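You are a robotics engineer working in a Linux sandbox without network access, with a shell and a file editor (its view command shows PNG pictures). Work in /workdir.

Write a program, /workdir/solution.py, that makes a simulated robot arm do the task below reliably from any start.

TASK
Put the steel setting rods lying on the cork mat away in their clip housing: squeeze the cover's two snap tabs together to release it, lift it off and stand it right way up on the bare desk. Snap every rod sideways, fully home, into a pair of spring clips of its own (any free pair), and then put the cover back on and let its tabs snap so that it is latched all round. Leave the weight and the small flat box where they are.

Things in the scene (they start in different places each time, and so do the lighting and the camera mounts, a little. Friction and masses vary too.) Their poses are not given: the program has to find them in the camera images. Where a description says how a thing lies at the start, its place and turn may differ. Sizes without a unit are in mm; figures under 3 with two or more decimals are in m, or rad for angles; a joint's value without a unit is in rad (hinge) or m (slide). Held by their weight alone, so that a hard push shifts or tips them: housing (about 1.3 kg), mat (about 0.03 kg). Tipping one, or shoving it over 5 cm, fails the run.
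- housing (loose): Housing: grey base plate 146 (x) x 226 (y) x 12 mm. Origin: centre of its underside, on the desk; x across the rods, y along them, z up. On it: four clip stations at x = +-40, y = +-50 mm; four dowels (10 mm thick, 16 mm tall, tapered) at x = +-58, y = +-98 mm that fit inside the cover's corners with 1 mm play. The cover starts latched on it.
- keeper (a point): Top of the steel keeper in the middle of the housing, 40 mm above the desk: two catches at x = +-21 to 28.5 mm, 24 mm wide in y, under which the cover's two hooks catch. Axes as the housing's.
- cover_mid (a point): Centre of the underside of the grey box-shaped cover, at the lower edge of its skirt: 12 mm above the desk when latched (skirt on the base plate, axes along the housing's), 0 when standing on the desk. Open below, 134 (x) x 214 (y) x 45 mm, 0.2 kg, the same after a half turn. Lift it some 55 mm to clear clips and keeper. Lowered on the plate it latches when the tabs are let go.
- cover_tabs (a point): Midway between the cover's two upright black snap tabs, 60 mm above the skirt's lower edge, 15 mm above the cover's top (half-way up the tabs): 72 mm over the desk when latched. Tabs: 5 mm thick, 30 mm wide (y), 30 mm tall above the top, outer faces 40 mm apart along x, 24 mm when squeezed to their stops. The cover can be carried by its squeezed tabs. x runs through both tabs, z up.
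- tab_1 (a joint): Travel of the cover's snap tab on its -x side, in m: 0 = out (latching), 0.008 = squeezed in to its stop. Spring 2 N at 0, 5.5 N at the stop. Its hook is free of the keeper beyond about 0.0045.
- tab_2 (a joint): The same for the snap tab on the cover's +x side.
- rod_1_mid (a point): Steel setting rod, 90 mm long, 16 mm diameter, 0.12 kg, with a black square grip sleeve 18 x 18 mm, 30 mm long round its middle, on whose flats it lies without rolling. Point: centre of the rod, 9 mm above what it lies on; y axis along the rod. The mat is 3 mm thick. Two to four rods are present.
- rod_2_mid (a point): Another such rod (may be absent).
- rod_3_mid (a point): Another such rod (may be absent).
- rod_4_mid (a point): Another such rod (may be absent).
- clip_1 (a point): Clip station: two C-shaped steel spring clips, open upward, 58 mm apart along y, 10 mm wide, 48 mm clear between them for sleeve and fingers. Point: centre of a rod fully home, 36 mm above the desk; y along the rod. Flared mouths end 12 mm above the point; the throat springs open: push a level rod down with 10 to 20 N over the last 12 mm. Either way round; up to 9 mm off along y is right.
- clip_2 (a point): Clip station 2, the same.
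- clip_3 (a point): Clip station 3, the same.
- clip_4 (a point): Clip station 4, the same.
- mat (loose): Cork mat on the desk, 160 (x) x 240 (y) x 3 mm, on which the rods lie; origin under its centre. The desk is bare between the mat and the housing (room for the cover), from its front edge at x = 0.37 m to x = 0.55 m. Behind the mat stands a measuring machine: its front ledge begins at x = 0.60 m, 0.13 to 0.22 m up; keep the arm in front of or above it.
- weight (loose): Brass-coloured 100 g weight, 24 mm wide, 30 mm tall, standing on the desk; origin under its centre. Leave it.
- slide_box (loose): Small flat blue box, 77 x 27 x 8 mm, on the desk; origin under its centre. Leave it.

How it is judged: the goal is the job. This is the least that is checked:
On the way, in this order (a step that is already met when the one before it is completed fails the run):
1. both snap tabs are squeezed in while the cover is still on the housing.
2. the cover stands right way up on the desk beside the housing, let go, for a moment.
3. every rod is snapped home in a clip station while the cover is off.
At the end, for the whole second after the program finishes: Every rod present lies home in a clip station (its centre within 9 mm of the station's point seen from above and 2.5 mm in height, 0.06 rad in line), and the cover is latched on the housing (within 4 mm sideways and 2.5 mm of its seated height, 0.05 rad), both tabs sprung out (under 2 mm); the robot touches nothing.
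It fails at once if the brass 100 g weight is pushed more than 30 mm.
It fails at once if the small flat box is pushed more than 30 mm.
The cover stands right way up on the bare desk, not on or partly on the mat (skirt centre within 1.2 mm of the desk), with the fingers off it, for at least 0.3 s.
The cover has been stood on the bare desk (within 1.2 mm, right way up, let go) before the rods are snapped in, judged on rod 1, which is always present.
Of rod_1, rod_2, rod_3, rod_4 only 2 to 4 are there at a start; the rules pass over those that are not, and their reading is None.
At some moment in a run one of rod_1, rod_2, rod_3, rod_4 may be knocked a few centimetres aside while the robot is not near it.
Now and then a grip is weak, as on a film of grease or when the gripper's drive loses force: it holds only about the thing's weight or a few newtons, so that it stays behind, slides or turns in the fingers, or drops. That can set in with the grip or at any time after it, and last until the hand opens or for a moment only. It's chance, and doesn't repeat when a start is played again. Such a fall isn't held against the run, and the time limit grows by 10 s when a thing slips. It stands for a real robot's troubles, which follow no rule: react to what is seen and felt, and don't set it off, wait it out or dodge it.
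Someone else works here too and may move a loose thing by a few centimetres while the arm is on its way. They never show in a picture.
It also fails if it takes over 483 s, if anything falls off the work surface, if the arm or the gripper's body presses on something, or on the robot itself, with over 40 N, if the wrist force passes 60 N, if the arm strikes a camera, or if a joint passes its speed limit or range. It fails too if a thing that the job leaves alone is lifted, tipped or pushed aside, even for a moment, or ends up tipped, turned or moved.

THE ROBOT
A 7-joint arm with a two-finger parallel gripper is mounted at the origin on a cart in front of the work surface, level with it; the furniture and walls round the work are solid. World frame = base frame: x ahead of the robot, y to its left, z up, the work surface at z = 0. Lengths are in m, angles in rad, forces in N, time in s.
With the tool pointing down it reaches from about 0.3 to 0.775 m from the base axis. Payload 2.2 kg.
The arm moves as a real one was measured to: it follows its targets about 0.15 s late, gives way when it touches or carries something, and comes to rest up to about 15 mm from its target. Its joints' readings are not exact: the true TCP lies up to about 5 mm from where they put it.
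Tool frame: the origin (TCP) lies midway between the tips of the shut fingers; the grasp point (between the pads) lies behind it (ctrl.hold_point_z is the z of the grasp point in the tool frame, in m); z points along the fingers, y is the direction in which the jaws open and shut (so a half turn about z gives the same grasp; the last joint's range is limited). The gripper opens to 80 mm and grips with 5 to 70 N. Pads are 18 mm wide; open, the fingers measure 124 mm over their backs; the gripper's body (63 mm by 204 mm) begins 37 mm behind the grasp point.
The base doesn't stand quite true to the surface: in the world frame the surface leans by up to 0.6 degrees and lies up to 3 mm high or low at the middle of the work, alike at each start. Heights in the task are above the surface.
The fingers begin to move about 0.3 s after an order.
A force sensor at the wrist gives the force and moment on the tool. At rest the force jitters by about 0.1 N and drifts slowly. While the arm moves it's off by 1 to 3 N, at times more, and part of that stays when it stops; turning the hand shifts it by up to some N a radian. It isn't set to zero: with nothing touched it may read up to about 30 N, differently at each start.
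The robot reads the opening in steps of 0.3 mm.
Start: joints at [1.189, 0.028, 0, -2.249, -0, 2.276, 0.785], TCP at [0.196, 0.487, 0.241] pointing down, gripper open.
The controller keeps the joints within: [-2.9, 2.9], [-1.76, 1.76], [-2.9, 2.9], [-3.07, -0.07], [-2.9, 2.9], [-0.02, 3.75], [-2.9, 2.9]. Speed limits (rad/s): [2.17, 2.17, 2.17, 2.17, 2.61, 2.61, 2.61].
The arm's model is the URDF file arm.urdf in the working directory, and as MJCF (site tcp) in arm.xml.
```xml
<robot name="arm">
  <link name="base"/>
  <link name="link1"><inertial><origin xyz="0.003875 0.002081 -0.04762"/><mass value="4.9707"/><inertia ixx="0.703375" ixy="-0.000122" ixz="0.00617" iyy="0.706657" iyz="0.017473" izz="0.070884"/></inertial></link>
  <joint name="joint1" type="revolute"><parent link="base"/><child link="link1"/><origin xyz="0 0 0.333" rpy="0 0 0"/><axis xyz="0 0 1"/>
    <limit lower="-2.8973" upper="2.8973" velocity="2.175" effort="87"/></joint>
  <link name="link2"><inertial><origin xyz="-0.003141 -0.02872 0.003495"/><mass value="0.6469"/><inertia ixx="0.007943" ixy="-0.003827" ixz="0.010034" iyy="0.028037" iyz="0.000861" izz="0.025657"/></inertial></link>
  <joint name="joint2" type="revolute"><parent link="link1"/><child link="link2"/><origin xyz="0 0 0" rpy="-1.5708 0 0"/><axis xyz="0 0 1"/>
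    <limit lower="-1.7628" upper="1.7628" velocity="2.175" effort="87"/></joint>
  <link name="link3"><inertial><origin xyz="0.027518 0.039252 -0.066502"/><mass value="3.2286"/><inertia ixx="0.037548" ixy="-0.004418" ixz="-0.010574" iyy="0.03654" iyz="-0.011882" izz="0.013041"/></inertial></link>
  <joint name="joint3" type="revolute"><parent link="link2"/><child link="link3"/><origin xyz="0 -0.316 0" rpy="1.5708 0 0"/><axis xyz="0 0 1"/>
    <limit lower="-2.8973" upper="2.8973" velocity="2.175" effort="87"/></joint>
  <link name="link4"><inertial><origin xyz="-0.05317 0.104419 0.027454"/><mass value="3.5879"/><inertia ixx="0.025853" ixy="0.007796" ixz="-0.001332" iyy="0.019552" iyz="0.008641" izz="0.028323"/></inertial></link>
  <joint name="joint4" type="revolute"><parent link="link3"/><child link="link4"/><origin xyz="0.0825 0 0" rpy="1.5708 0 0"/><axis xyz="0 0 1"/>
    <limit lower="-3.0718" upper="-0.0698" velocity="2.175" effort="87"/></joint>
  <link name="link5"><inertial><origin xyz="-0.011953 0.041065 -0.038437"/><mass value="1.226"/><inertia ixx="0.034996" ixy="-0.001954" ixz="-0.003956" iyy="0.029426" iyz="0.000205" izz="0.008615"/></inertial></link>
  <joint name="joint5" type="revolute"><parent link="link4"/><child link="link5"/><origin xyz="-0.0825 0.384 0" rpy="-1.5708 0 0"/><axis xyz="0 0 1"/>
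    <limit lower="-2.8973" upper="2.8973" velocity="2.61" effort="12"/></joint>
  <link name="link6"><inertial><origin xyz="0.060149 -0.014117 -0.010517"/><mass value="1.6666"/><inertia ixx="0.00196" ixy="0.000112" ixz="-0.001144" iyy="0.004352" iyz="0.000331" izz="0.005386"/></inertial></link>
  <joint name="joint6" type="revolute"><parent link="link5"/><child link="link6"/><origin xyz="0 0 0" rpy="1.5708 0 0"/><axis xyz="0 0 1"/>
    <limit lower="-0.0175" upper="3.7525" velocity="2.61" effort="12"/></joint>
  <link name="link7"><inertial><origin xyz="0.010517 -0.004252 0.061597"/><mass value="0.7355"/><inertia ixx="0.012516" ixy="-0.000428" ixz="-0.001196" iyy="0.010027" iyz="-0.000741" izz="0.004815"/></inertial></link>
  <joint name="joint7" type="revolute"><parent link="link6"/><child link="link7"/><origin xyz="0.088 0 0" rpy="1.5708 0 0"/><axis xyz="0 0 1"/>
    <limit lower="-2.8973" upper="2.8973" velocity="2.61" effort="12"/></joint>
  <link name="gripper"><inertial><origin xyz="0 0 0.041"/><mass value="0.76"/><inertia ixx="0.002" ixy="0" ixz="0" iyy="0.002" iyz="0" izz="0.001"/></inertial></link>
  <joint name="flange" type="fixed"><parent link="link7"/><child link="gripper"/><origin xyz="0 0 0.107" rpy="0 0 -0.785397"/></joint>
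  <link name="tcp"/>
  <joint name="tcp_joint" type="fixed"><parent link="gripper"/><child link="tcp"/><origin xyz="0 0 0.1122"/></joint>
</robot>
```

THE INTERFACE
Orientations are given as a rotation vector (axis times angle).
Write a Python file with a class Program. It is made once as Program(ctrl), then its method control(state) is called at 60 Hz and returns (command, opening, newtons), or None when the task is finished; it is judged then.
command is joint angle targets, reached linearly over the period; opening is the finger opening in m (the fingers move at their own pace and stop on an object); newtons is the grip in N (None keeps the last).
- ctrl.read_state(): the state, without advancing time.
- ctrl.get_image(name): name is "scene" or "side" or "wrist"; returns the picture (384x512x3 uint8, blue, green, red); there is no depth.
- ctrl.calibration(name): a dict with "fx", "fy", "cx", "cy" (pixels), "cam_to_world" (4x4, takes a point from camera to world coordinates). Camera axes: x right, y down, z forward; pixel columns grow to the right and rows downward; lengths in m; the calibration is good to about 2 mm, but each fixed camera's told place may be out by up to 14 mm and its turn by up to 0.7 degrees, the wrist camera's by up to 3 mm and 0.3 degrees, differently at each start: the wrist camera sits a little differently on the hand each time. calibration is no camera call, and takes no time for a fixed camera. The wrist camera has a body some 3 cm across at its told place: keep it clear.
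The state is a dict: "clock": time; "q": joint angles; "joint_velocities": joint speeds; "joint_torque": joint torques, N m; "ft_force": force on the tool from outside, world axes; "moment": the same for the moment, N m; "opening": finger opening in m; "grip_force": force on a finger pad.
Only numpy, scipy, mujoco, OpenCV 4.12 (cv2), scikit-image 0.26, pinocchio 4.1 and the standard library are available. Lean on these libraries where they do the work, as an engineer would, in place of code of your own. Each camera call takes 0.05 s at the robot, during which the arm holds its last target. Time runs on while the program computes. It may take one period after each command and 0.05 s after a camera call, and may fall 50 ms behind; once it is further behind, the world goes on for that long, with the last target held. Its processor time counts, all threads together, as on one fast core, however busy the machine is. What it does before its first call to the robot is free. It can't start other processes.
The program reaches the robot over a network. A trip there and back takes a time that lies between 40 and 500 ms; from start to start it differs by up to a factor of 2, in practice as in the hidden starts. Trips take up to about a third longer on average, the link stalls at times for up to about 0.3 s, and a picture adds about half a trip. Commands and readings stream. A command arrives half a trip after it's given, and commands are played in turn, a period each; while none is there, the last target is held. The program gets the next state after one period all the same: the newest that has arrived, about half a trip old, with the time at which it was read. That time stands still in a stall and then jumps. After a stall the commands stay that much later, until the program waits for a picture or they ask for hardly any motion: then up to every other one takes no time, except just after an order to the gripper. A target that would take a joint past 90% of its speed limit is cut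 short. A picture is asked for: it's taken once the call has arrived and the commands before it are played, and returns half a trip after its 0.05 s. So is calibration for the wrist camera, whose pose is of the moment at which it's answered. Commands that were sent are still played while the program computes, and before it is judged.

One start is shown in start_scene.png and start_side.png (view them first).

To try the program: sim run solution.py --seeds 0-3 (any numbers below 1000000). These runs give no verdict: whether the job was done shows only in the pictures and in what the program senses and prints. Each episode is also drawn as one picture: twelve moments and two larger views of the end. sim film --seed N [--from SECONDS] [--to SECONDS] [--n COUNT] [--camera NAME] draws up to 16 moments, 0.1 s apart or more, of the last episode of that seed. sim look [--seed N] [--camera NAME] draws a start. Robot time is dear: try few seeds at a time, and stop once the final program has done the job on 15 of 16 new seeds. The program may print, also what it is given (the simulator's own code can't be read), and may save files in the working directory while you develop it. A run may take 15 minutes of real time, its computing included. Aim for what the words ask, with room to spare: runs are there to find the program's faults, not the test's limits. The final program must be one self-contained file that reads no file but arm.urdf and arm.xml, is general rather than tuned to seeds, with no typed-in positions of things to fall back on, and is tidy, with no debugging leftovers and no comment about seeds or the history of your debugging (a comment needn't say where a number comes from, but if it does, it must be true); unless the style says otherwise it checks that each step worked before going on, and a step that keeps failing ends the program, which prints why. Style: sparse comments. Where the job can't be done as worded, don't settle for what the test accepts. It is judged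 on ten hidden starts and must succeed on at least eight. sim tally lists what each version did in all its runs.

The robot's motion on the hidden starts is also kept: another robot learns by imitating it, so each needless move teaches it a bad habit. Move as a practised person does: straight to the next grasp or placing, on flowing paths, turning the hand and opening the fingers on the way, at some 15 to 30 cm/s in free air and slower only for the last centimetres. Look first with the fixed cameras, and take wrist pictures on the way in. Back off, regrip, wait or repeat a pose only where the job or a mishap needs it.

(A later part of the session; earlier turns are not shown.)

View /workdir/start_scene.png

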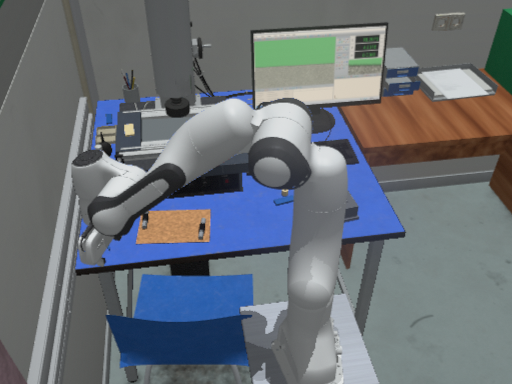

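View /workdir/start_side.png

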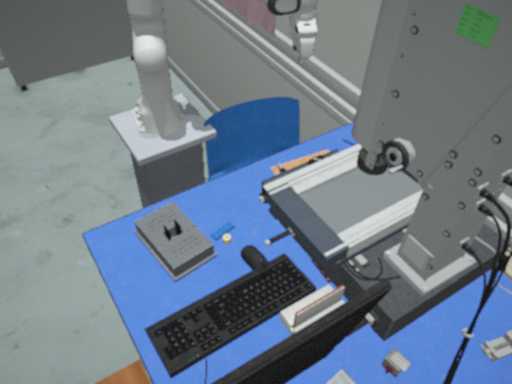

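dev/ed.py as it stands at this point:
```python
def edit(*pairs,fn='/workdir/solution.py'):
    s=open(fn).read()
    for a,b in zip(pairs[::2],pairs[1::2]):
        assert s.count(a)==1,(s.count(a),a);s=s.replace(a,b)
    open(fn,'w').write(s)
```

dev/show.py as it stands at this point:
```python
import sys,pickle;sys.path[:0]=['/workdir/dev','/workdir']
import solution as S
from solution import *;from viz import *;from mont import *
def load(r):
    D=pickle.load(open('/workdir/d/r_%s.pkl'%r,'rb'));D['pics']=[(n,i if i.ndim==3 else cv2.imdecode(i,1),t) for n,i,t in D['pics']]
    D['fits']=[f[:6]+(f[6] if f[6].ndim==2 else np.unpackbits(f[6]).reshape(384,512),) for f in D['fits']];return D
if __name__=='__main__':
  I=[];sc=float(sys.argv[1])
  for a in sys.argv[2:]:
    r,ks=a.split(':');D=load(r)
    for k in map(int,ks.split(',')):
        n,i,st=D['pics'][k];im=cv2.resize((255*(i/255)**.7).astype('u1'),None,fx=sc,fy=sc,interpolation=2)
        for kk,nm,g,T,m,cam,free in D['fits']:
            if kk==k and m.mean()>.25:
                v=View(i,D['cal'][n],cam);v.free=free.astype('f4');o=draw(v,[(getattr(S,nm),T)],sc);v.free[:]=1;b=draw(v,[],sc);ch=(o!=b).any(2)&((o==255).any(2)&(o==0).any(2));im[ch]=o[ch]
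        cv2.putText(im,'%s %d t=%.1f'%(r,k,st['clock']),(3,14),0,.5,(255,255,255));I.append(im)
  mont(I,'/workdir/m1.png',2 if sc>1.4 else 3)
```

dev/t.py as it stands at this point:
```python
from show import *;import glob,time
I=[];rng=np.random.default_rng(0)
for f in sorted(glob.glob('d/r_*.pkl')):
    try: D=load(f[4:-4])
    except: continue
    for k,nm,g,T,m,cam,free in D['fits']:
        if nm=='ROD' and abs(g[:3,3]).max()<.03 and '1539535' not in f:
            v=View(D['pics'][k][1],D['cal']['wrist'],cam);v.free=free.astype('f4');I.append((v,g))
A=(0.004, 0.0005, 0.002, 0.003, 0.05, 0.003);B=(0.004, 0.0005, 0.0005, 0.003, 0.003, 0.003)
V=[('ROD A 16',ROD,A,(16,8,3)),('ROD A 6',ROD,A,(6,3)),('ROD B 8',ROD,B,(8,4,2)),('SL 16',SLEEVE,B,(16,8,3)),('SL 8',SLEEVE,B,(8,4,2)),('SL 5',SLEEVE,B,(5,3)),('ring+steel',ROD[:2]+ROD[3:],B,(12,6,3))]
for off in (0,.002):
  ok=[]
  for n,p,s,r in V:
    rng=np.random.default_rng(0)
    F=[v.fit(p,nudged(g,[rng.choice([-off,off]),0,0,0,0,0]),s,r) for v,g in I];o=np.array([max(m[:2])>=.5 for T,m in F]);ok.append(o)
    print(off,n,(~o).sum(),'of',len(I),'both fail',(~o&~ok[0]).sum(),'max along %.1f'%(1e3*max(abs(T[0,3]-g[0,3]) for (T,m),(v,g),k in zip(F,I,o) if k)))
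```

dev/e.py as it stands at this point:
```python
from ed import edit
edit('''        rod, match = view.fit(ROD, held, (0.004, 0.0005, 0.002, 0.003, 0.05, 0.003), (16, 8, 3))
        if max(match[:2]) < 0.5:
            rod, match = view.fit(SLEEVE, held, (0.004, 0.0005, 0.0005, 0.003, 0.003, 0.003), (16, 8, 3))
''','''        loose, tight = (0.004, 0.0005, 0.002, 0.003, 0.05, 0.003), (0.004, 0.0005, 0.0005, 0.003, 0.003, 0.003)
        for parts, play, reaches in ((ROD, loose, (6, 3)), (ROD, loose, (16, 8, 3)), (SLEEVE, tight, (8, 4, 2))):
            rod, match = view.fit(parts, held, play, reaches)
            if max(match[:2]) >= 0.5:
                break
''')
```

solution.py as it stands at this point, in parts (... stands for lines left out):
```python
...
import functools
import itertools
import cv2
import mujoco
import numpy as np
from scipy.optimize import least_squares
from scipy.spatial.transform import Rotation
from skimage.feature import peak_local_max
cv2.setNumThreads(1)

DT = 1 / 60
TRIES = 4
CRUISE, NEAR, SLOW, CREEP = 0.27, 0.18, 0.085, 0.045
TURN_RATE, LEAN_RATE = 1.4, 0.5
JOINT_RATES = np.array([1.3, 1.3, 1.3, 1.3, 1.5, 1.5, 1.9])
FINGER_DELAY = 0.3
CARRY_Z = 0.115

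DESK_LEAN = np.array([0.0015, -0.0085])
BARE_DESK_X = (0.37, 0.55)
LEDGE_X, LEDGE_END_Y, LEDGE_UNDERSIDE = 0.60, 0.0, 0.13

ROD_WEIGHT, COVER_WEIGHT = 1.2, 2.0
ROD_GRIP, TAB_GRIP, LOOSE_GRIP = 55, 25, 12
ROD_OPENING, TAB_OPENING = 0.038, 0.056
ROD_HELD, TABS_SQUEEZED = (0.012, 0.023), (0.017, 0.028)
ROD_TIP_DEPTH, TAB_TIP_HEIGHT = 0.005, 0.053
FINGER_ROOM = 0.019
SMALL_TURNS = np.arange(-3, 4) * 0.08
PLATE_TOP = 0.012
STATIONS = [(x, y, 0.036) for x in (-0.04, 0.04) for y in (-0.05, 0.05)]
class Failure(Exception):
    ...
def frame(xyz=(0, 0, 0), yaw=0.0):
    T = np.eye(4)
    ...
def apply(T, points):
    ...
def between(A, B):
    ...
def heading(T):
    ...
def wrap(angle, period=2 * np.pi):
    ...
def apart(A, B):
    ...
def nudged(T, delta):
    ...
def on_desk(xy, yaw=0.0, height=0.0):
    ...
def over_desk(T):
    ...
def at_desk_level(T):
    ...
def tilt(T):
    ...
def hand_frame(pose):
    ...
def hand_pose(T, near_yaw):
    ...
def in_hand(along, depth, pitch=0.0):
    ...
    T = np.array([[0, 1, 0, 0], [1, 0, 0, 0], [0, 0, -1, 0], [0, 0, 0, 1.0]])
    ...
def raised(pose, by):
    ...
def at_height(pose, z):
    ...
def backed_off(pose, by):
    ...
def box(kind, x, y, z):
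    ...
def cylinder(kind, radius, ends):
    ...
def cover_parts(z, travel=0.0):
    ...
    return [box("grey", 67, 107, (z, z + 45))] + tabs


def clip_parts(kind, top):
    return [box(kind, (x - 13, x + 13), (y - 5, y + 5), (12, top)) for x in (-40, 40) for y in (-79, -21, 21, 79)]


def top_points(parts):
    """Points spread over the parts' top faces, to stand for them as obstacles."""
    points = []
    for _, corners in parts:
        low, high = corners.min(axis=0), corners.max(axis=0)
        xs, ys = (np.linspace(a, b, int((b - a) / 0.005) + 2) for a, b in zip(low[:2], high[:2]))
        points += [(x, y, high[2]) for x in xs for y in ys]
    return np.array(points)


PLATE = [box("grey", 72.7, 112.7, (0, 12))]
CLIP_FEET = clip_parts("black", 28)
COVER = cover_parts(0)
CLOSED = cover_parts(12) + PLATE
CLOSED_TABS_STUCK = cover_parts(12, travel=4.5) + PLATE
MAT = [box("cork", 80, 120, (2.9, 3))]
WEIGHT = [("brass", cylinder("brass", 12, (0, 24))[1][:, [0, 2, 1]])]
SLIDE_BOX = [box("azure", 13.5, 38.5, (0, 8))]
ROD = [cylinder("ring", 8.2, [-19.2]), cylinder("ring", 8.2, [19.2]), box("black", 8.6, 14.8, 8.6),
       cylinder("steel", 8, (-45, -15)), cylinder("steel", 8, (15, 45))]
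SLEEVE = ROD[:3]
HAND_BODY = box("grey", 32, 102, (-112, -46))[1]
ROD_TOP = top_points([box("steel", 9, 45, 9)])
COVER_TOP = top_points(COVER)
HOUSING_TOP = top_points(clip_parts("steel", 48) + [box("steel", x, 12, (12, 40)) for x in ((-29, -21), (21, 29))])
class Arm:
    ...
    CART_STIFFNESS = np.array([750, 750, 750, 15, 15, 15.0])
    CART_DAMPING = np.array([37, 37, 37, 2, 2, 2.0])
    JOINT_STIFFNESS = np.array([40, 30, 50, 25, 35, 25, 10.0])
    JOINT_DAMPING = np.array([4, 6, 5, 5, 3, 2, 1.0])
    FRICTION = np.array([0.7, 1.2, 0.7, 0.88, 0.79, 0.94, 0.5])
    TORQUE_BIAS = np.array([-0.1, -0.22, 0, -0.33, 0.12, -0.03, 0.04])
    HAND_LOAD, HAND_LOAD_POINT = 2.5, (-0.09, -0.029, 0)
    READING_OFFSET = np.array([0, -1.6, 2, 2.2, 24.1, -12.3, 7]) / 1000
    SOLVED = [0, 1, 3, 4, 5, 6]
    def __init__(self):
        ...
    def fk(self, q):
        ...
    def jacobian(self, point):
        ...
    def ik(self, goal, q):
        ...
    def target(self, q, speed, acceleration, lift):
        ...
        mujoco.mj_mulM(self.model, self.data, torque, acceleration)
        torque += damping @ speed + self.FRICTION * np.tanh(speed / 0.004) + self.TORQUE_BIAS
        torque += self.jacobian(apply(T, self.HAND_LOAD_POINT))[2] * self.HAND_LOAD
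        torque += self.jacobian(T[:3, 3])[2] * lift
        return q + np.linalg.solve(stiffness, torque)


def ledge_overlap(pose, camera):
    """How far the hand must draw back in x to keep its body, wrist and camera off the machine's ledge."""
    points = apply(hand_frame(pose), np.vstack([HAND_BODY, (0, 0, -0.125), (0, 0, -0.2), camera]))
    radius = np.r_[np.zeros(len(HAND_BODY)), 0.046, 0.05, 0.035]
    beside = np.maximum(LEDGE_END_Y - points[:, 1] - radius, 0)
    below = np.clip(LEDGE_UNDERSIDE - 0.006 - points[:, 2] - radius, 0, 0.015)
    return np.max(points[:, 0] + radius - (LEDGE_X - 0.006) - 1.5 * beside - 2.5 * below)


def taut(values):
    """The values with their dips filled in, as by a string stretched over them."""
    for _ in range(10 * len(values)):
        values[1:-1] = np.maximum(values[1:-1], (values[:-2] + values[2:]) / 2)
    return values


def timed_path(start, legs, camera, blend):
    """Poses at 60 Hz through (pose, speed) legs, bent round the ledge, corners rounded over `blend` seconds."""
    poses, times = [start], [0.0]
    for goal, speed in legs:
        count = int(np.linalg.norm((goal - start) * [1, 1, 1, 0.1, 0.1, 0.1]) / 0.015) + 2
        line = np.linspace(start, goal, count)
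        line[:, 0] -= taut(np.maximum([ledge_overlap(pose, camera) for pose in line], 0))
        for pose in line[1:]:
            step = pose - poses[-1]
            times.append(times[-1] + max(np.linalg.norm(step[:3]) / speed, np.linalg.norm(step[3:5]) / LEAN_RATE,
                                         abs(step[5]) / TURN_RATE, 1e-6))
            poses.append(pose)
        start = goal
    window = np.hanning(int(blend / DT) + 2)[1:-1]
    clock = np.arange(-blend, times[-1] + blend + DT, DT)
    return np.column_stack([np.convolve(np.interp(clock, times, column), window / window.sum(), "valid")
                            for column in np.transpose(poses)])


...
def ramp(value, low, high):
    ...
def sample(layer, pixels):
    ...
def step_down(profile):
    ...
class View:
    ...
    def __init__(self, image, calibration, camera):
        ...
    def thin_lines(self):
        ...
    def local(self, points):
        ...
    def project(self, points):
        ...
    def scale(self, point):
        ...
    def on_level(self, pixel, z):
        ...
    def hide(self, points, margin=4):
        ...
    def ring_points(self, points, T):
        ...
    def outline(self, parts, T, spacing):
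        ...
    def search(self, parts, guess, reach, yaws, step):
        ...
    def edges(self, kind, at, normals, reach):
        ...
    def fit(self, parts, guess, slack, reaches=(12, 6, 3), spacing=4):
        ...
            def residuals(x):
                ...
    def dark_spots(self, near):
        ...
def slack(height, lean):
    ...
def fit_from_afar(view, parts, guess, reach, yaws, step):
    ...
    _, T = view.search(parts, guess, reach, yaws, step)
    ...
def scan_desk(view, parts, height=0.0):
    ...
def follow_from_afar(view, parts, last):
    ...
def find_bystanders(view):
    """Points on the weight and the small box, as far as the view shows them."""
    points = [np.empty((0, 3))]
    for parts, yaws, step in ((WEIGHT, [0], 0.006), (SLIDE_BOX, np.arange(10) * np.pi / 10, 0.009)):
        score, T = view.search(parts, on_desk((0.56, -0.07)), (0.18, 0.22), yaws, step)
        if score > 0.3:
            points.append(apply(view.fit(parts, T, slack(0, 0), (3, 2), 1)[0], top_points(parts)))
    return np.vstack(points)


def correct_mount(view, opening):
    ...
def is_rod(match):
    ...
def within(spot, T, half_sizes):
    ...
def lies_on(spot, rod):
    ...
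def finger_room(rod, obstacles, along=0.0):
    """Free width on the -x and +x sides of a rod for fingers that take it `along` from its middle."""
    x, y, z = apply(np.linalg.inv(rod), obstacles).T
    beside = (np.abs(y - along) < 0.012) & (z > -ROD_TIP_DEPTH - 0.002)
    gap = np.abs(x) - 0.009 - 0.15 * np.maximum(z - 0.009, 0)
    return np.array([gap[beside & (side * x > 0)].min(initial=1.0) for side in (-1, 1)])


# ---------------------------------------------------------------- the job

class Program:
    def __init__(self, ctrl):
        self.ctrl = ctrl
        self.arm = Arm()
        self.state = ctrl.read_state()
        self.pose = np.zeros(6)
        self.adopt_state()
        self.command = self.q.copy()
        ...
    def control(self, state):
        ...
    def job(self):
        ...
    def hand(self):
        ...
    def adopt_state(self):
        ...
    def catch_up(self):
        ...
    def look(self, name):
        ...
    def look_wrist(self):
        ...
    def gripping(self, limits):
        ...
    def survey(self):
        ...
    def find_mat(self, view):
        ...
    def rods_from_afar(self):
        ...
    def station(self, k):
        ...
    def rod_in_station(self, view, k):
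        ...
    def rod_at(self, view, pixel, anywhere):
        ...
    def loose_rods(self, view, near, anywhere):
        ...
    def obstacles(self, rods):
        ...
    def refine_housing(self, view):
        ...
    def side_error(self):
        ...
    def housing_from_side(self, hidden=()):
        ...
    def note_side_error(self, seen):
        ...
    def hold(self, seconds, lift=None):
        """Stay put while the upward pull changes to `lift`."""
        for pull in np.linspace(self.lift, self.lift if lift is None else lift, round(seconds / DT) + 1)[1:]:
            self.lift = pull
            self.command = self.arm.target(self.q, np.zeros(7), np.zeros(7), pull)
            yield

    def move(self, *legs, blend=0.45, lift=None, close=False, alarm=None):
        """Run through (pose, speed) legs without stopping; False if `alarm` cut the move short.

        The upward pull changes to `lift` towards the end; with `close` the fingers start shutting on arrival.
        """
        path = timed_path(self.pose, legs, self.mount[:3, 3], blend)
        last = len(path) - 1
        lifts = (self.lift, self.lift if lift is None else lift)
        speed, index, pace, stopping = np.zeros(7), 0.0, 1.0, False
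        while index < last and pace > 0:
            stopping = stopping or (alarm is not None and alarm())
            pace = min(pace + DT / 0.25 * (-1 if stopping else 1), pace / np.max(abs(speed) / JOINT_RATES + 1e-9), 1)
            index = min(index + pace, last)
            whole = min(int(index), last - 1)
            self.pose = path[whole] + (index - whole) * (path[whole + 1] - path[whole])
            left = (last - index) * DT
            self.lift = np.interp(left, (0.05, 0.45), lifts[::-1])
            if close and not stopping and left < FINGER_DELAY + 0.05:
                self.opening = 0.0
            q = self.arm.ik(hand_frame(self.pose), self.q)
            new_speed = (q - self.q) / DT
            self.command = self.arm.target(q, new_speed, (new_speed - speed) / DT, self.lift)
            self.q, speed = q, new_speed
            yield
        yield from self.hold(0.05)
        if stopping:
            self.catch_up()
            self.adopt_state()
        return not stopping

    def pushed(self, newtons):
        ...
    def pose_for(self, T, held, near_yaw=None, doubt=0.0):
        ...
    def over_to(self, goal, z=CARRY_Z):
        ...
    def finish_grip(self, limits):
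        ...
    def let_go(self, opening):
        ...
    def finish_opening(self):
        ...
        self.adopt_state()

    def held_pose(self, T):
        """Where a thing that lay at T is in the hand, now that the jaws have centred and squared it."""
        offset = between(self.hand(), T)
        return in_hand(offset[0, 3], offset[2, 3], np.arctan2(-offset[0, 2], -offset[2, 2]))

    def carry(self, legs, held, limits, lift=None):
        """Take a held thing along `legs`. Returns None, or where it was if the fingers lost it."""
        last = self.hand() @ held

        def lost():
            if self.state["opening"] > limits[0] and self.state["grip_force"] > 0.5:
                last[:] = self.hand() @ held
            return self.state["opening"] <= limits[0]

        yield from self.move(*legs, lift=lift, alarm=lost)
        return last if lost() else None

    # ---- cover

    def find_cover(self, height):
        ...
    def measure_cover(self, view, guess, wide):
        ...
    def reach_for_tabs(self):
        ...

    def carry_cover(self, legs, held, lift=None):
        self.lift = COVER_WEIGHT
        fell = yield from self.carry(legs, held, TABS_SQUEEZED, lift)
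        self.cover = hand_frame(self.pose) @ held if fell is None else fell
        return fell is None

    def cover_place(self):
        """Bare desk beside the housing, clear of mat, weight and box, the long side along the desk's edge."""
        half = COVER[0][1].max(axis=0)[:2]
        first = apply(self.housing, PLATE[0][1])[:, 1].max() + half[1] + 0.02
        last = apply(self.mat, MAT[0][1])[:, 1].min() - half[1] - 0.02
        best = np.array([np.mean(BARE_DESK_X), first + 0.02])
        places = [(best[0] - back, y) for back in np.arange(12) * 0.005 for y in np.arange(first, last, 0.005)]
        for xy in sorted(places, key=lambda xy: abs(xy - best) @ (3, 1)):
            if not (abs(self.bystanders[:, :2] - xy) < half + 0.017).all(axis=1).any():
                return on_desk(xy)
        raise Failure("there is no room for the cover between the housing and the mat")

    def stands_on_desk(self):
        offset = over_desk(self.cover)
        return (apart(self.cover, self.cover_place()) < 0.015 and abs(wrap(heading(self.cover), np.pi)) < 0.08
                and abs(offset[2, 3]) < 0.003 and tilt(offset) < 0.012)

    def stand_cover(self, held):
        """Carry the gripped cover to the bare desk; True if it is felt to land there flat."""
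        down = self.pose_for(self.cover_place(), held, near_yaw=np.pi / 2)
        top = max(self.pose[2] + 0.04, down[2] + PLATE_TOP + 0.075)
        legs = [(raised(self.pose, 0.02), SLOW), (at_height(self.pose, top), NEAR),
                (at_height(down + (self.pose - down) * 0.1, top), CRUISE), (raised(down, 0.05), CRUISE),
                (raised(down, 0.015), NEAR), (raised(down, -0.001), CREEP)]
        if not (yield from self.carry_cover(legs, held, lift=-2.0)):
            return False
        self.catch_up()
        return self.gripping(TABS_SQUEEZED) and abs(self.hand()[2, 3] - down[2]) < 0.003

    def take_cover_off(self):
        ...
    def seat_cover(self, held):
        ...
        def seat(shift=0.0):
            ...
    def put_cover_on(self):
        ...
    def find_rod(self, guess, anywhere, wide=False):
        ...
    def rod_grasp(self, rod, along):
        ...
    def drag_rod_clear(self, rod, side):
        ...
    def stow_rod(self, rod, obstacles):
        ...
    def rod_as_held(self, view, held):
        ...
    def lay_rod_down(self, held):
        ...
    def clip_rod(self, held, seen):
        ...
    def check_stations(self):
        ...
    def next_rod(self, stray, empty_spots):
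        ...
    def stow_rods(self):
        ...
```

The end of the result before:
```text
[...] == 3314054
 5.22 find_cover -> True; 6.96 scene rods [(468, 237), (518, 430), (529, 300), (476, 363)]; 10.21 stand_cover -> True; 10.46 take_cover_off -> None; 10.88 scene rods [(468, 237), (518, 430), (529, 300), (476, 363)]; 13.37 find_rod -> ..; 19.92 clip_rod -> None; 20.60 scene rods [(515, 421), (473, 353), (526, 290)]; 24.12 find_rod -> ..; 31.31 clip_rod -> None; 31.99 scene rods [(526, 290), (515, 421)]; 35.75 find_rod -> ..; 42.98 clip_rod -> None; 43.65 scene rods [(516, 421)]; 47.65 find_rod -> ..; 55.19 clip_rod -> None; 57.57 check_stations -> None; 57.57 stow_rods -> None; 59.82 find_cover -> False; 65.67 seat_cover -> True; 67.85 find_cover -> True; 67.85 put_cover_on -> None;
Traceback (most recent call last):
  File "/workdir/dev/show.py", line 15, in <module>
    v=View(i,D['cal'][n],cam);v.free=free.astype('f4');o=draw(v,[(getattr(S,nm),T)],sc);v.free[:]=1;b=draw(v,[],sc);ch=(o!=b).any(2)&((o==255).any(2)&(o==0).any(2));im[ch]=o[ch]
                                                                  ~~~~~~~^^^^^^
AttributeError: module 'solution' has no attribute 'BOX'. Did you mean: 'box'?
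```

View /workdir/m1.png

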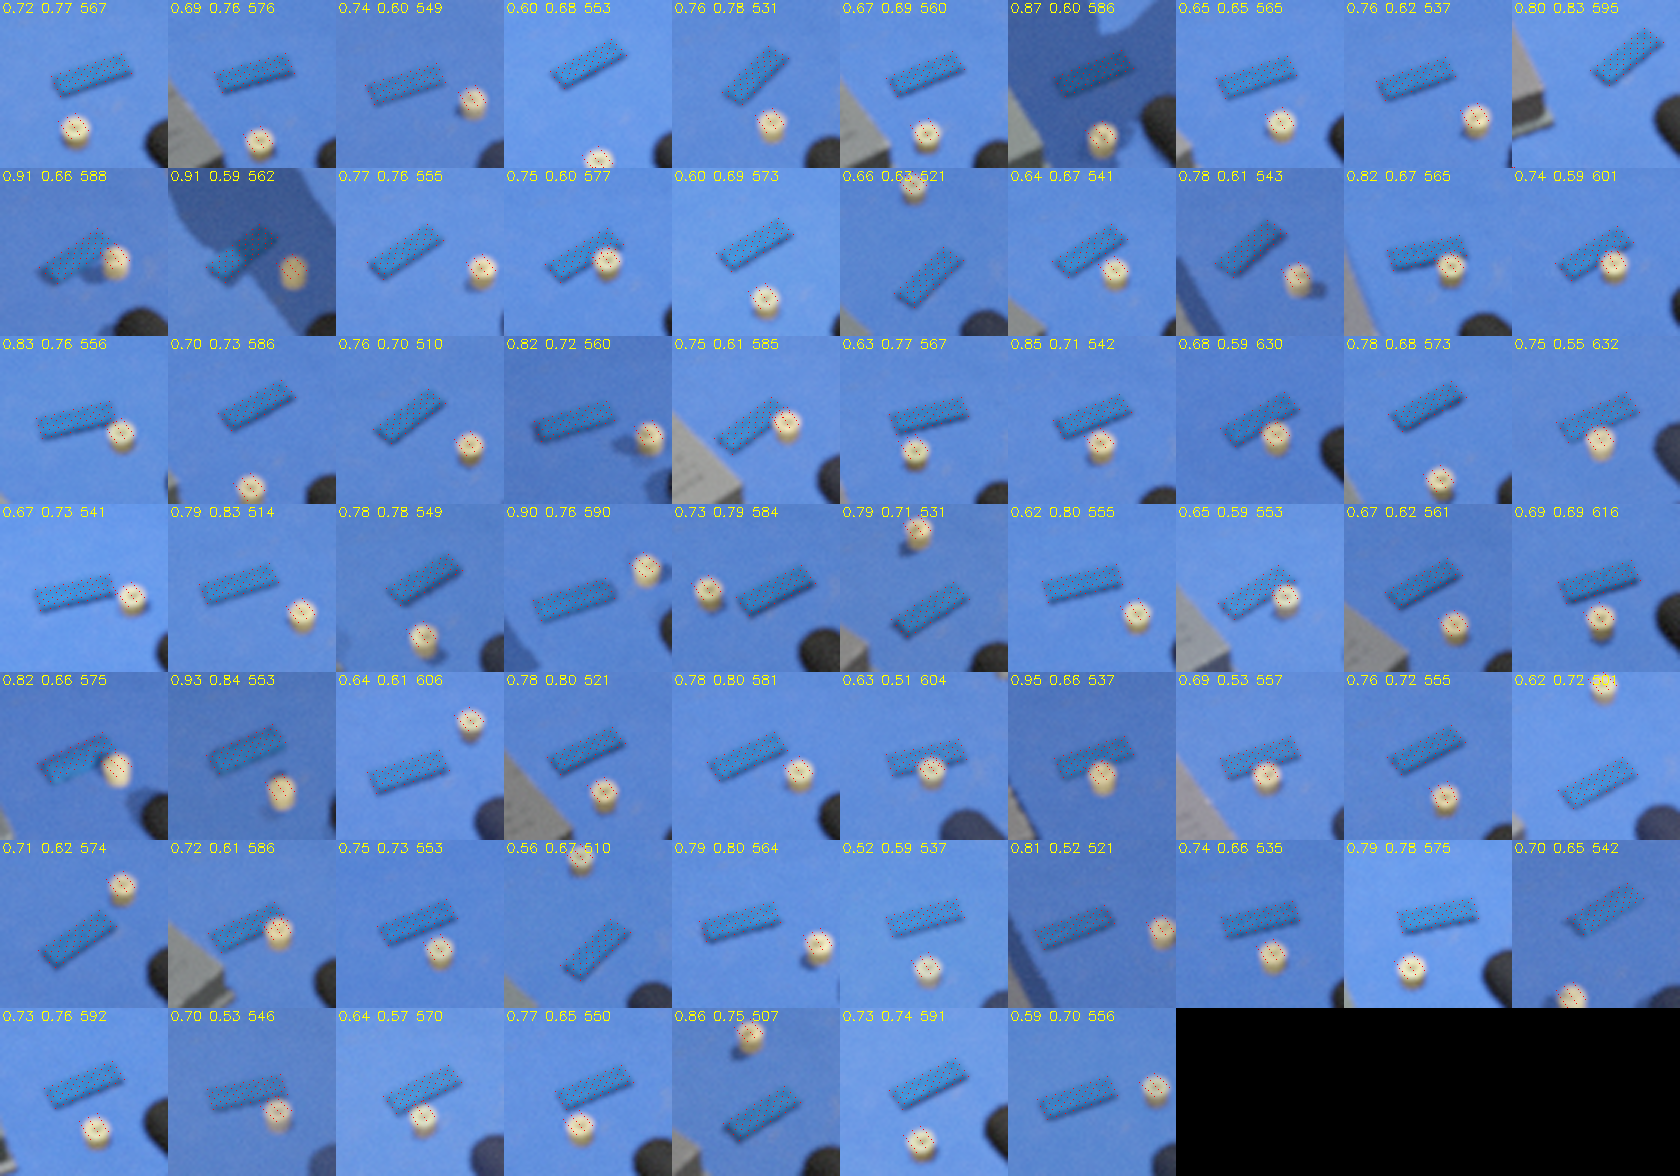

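```bash
cd /workdir && sed -i 's/"BOX"/"SLIDE_BOX"/' dev/run.py && python3 - <<'E'
import sys;sys.path.insert(0,'dev')
from ed import edit
s=open('solution.py').read();a=s.index("    def cover_place(self):");b=s.index("    def stand_cover(")
edit(s[a:b],'''    def stands_on_desk(self):
        place, offset = cover_place(self.housing, self.mat, self.bystanders), over_desk(self.cover)
        return (apart(self.cover, place) < 0.01 and abs(wrap(heading(self.cover) - heading(place), np.pi)) < 0.05
                and abs(offset[2, 3]) < 0.003 and tilt(offset) < 0.012)

''')
edit('self.pose_for(self.cover_place(), held, near_yaw=np.pi / 2)','self.pose_for(cover_place(self.housing, self.mat, self.bystanders), held, near_yaw=1.2)')
edit('def top_points(parts):','def top_points(parts, spacing=0.005):','int((b - a) / 0.005) + 2','int((b - a) / spacing) + 2')
edit('top_points(parts)))\n    return np.vstack(points)','top_points(parts, 0.012)))\n    return np.vstack(points)')
edit('''

# ---------------------------------------------------------------- the job
''','''

def cover_place(housing, mat, bystanders):
    """Where to stand the cover: on bare desk near the housing, if possible lengthwise to the desk's edge."""
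    half = COVER[0][1].max(axis=0)[:2]
    spots = np.mgrid[0.405:0.53:0.008, housing[1, 3] + 0.15:mat[1, 3] - 0.2:0.008].reshape(2, -1).T
    things = apply(housing, top_points(PLATE, 0.025)), apply(mat, top_points(MAT, 0.025)), bystanders
    offsets = [points[:, :2] - spots[:, None] for points in things]
    # The hand's body must miss the tabs while it works at the housing and at the mat.
    tabs_clear = np.all([np.linalg.norm(o, axis=2).min(axis=1) > r for o, r in zip(offsets, (0.1, 0.125))], axis=0)
    best = (np.inf, None)
    for yaw in np.arange(12) * np.pi / 12:
        turn = frame(yaw=yaw)[:2, :2]
        gaps = [np.linalg.norm(np.maximum(abs(o @ turn) - half, 0), axis=2).min(axis=1, initial=1) for o in offsets]
        front, back = spots[:, 0] - abs(turn[0]) @ half, spots[:, 0] + abs(turn[0]) @ half
        wants = [0.04 - gaps[0], 0.04 - gaps[1], 0.025 - gaps[2], BARE_DESK_X[0] + 0.02 - front, back - BARE_DESK_X[1]]
        cost = (2, 1, 4, 3, 0.5) @ np.maximum(wants, 0) + 0.3 * spots[:, 1] + 0.04 * abs(turn[0, 1])
        cost[~tabs_clear | (np.min(gaps, axis=0) < 0.013) | (back > LEDGE_X)] = np.inf
        if cost.min() < best[0]:
            best = (cost.min(), on_desk(spots[cost.argmin()], yaw))
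    if best[1] is None:
        raise Failure("there is no room for the cover between the housing and the mat")
    return best[1]


# ---------------------------------------------------------------- the job
''')
E
awk 'length>120' solution.py; cat > dev/t.py <<'E'
from show import *;import glob,time
def draw1(H,M,B,name):
    o=np.full((330,150,3),255,'u1');px=lambda P:np.c_[(P[:,0]-.33)/.0025,(.42-P[:,1])/.0025].astype('i4')
    cv2.line(o,(16,0),(16,330),(0,0,0))
    for T,p,c in((H,PLATE,(90,90,90)),(M,MAT,(0,120,220))): cv2.polylines(o,[cv2.convexHull(px(apply(T,p[0][1])))],True,c)
    for q in px(B): cv2.circle(o,tuple(map(int,q)),1,(255,0,0))
    try: C=cover_place(H,M,B);cv2.polylines(o,[cv2.convexHull(px(apply(C,COVER[0][1])))],True,(0,160,0),2)
    except Failure: C=None
    cv2.putText(o,name,(20,12),0,.4,(0,0,0));return o,C
R=[];seen=set();L=[]
for f in sorted(glob.glob('d/r_*.pkl')):
    try: D=load(f[4:-4]);c=D['cal']['side']
    except: continue
    k=tuple(c['cam_to_world'][:3,3].round(4))
    if k in seen: continue
    seen.add(k);F=D['fits'];H0=F[0][3];H=[x[3] for x in F if x[1]=='CLOSED' and D['pics'][x[0]][0]=='wrist'][0];M=[x[3] for x in F if x[1]=='MAT'][0]
    B=find_bystanders(View(D['pics'][0][1],c,c['cam_to_world']))+H[:3,3]-H0[:3,3];t=time.time();o,C=draw1(H,M,B,f[4:-4]);t=time.time()-t;R.append(o);L.append((H,M))
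print(t);rng=np.random.default_rng(0);bad=0
for i in range(150):
    H=L[rng.integers(len(L))][0];M=L[rng.integers(len(L))][1]
    W=on_desk((rng.uniform(.5,.66),rng.uniform(-.1,.04)));X=on_desk((rng.uniform(.48,.56),rng.uniform(-.09,.0)),rng.uniform(-.3,.3))
    o,C=draw1(H,M,np.vstack([apply(W,top_points(WEIGHT,.012)),apply(X,top_points(SLIDE_BOX,.012))]),'syn');bad+=C is None
    if C is None and len(R)<36:R.append(o)
print(bad,'of 150');mont(R,'m1.png',12)
E
python3 dev/t.py
```

View /workdir/m1.png

```text
0.04071331024169922
7 of 150
```

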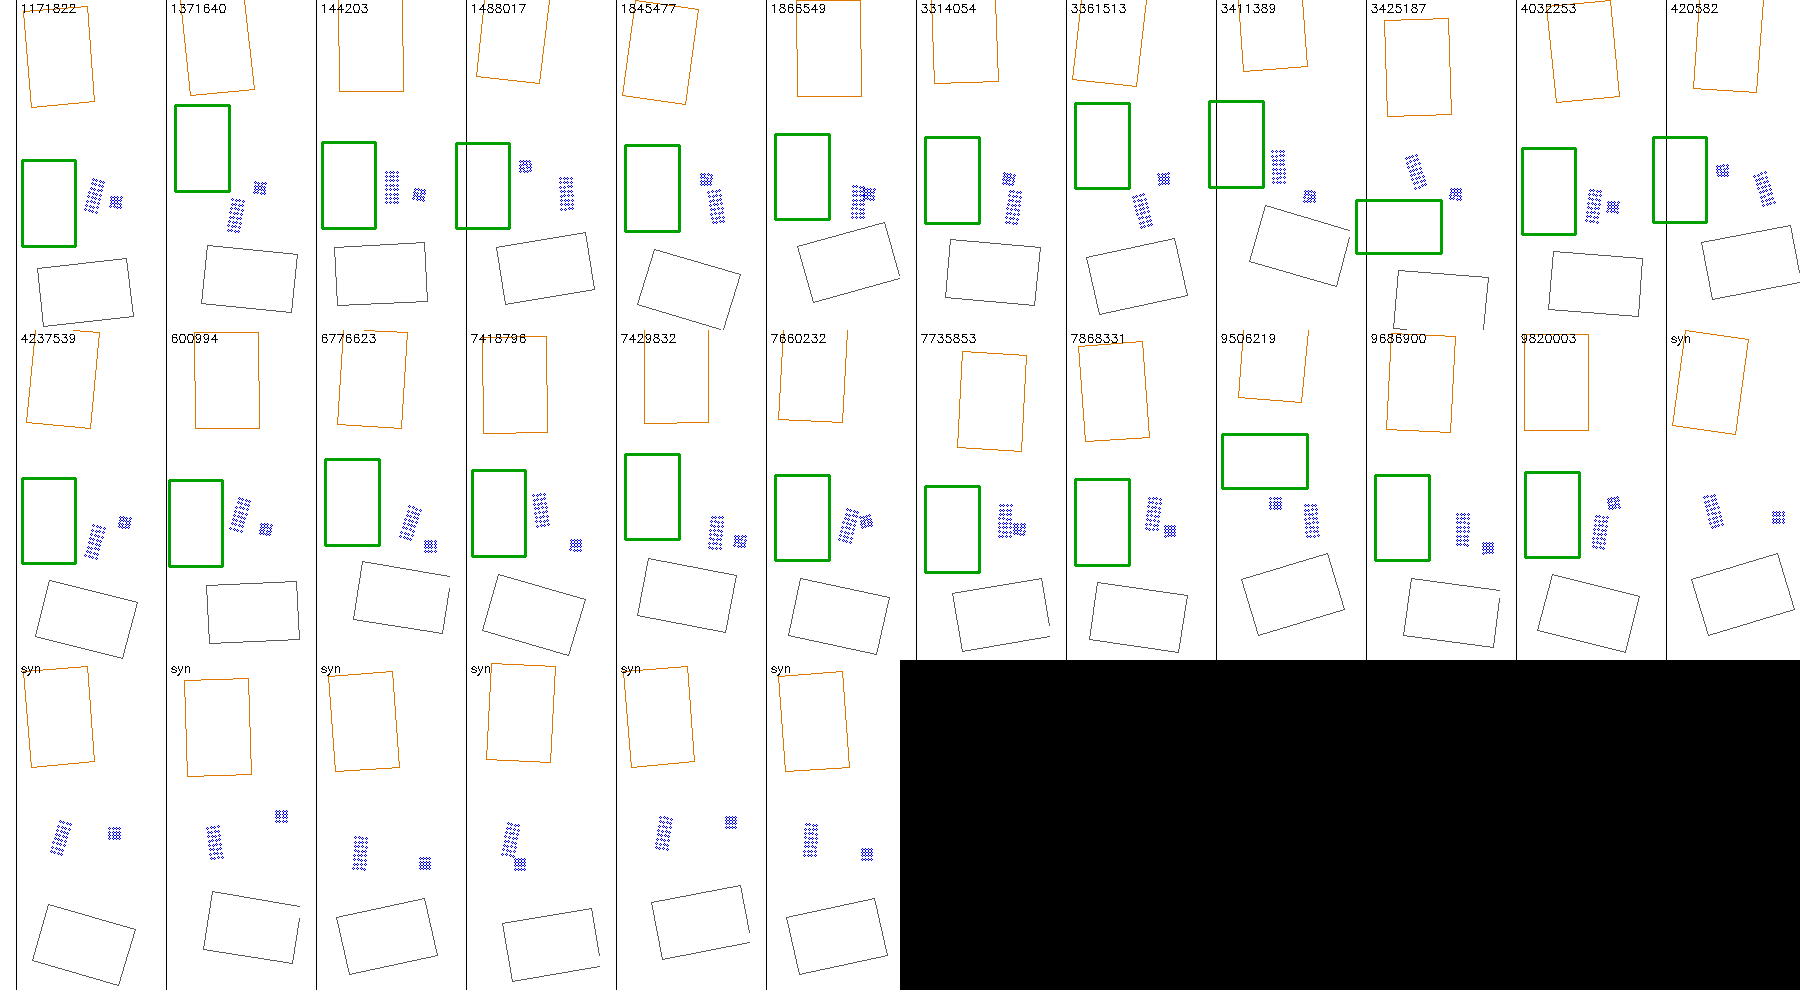

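```bash
cd /workdir && cat > dev/e.py <<'E'
from ed import edit
edit('np.mgrid[0.405:','np.mgrid[0.397:')
edit('''def ledge_overlap(pose, camera):
    """How far the hand must draw back in x to keep its body, wrist and camera off the machine's ledge."""
    points = apply(hand_frame(pose), np.vstack([HAND_BODY, (0, 0, -0.125), (0, 0, -0.2), camera]))
    radius = np.r_[np.zeros(len(HAND_BODY)), 0.046, 0.05, 0.035]
''','''def ledge_overlap(pose, camera, load=()):
    """How far the hand must draw back in x to keep its load, body, wrist and camera off the machine's ledge."""
    points = apply(hand_frame(pose), np.vstack([*load, HAND_BODY, (0, 0, -0.125), (0, 0, -0.2), camera]))
    radius = np.r_[np.zeros(len(points) - 3), 0.046, 0.05, 0.035]
''')
edit('def timed_path(start, legs, camera, blend):','def timed_path(start, legs, camera, load):','corners rounded over `blend` seconds."""','with the corners rounded."""',
'ledge_overlap(pose, camera) for pose in line','ledge_overlap(pose, camera, load) for pose in line',
'np.hanning(int(blend / DT)','np.hanning(int(BLEND / DT)','np.arange(-blend, times[-1] + blend + DT, DT)','np.arange(-BLEND, times[-1] + BLEND + DT, DT)',
'FINGER_DELAY = 0.3\n','BLEND, FINGER_DELAY = 0.45, 0.3\n',
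'def move(self, *legs, blend=0.45, lift=None, close=False, alarm=None):','def move(self, *legs, lift=None, close=False, alarm=None, load=()):',
'self.mount[:3, 3], blend)','self.mount[:3, 3], load)',
'def carry(self, legs, held, limits, lift=None):','def carry(self, legs, held, limits, lift=None, load=()):',
'lift=lift, alarm=lost)','lift=lift, alarm=lost, load=load)',
'self.carry(legs, held, TABS_SQUEEZED, lift)','self.carry(legs, held, TABS_SQUEEZED, lift, apply(held, COVER[0][1]))')
E
PYTHONPATH=dev python3 dev/e.py; grep -n "blend" solution.py; awk 'length>120' solution.py; sim run dev/run.py --seeds 17,135,18,19
```

```text
seed 17: ran (78.22 s, 1.67 s of it while the program computed)
  peaks (forces smoothed over 0.04 s; joint_speed as a share of its limit): {'wrist_N': 18.91, 'joint_speed': 0.45}; upsets: ['rod_3 knocked at 47.9 s']
  printed:
    /workdir/d/r_2397098
    Done: 4 rods clipped in, cover latched.
seed 135: ran (60.26 s, 1.33 s of it while the program computed)
  peaks (forces smoothed over 0.04 s; joint_speed as a share of its limit): {'wrist_N': 18.49, 'joint_speed': 0.47}; upsets: ['rod_3 knocked at 49.3 s']
  printed:
    /workdir/d/r_2601388
    Done: 3 rods clipped in, cover latched.
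seed 18: ran (76.05 s, 1.74 s of it while the program computed)
  peaks (forces smoothed over 0.04 s; joint_speed as a share of its limit): {'wrist_N': 20.39, 'joint_speed': 0.7}; upsets: ['rod_2 knocked at 8.6 s']
  printed:
    /workdir/d/r_2731453
    Done: 3 rods clipped in, cover latched.
seed 19: ran (64.55 s, 1.32 s of it while the program computed)
  peaks (forces smoothed over 0.04 s; joint_speed as a share of its limit): {'wrist_N': 18.81, 'joint_speed': 0.68}; upsets: ['rod_3 knocked at 13.6 s']
  printed:
    /workdir/d/r_2608454
    Done: 3 rods clipped in, cover latched.
seed 17 drawn, picture: /workdir/pics/film_52_17.png
seed 18 drawn, picture: /workdir/pics/film_52_18.png
seed 19 drawn, picture: /workdir/pics/film_52_19.png
seed 135 drawn, picture: /workdir/pics/film_52_135.png
4 run
```

```bash
cd /workdir && for i in 2397098 2601388 2731453 2608454; do echo == $i; grep -E "STAGED|-> |scene rods|wrist COVER|_down$|drag" d/r_$i.txt | grep -v -E "next_rod|carry_cover|reach_for|stow_rod -> None" | cut -c1-100 | tr '\n' ';' | sed 's/  */ /g'; echo; done; sim tally | tail -3
```

View /workdir/pics/film_52_17.png

```text
== 2397098
 5.86 find_cover -> True; 7.77 scene rods [(472, 280), (540, 352), (536, 221), (478, 157)]; 10.78 stand_cover -> True; 11.03 take_cover_off -> None; 11.59 scene rods [(472, 280), (540, 352), (536, 221), (478, 157)]; 14.27 find_rod -> ..; 21.26 clip_rod -> None; 22.09 scene rods [(518, 338), (450, 266), (514, 207)]; 25.76 find_rod -> ..; 33.26 clip_rod -> None; 34.08 scene rods [(523, 337), (518, 206)]; 37.84 find_rod -> ..; 45.25 clip_rod -> None; 46.05 scene rods [(523, 337)]; 50.18 find_rod -> ..; 53.45 clip_rod -> [521.5 337. 20.4]; 53.45 stow_rod -> [521.5 337. 20.4]; 55.81 find_rod -> ..; 63.67 clip_rod -> None; 66.22 check_stations -> None; 66.22 stow_rods -> None; 68.28 fit 23 wrist COVER [ 452.9 -149.3 -0.7] [-6.7 1.9] -1.574 [100 86 68]; 68.28 find_cover -> False; 74.14 seat_cover -> True; 76.56 find_cover -> True;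 76.56 put_cover_on -> None;
== 2601388
 5.16 find_cover -> True; 6.93 scene rods [(556, 331), (495, 395), (559, 459)]; 10.31 stand_cover -> True; 10.56 take_cover_off -> None; 11.02 scene rods [(556, 331), (495, 395), (559, 459)]; 14.76 find_rod -> ..; 21.99 clip_rod -> None; 22.70 scene rods [(548, 313), (551, 440)]; 26.18 find_rod -> ..; 33.37 clip_rod -> None; 34.07 scene rods [(548, 438)]; 37.92 find_rod -> ..; 45.52 clip_rod -> None; 46.23 scene rods []; 47.90 check_stations -> None; 47.90 stow_rods -> None; 50.26 fit 18 wrist COVER [491.1 91.4 0. ] [-6.4 -0.6] -1.574 [100 79 72]; 50.26 find_cover -> False; 56.36 seat_cover -> True; 58.61 find_cover -> True; 58.61 put_cover_on -> None;
== 2731453
 5.71 find_cover -> True; 7.58 scene rods [(545, 397), (549, 275), (498, 209)]; 11.01 stand_cover -> True; 11.27 take_cover_off -> None; 11.82 scene rods [(545, 397), (519, 234), (498, 209)]; 14.46 find_rod -> ..; 14.46 drag_rod_clear; 17.48 drag_rod_clear -> [486. 188.1 12.1]; 17.48 stow_rod -> [486. 188.1 12.1]; 19.93 find_rod -> ..; 19.93 drag_rod_clear; 22.94 drag_rod_clear -> [487. 188.3 11.7]; 22.94 stow_rod -> [487. 188.3 11.7]; 25.41 find_rod -> ..; 25.41 drag_rod_clear; 28.54 drag_rod_clear -> [487.6 188.5 11.6]; 28.54 stow_rod -> [487.6 188.5 11.6]; 30.94 find_rod -> ..; 37.86 clip_rod -> None; 38.67 scene rods [(535, 404), (509, 241)]; 41.72 find_rod -> ..; 48.64 clip_rod -> None; 49.46 scene rods [(535, 403)]; 53.37 find_rod -> ..; 61.04 clip_rod -> None; 61.85 scene rods []; 63.58 check_stations -> None; 63.58 stow_rods -> None; 65.87 fit 21 wrist COVER [453.3 25.6 0.4] [-9. -2.] 0.007 [100 75 78]; 65.87 find_cover -> False; 71.95 seat_cover -> True; 74.36 find_cover -> True; 74.36 put_cover_on -> None;
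== 2608454
 5.58 find_cover -> True; 7.42 scene rods [(521, 293), (462, 352), (467, 230)]; 10.87 stand_cover -> True; 11.12 take_cover_off -> None; 11.65 scene rods [(521, 293), (462, 352), (467, 230)]; 14.31 find_rod -> ..; 21.12 clip_rod -> None; 21.89 scene rods [(541, 281), (450, 322)]; 25.30 find_rod -> ..; 28.57 clip_rod -> [449.4 323.5 19.8]; 28.57 stow_rod -> [449.4 323.5 19.8]; 30.89 find_rod -> ..; 38.29 clip_rod -> None; 39.08 scene rods [(539, 282)]; 42.56 find_rod -> ..; 49.70 clip_rod -> None; 50.51 scene rods []; 52.23 check_stations -> None; 52.23 stow_rods -> None; 54.43 fit 20 wrist COVER [453.3 4.5 0.2] [-8.5 -2. ] 0.002 [100 80 75]; 54.43 find_cover -> False; 60.51 seat_cover -> True; 62.89 find_cover -> True; 62.89 put_cover_on -> None;
version 11, dev/run.py: 7 runs, on seeds 9,14-17,202,206; peak wrist force 20 N, highest fall 0 mm, largest shift of a thing to be left alone 0 mm
version 12, dev/run.py: 4 runs, on seeds 17-19,135; peak wrist force 20 N, highest fall 0 mm, largest shift of a thing to be left alone 0 mm
The program as it stands hasn't run.
```

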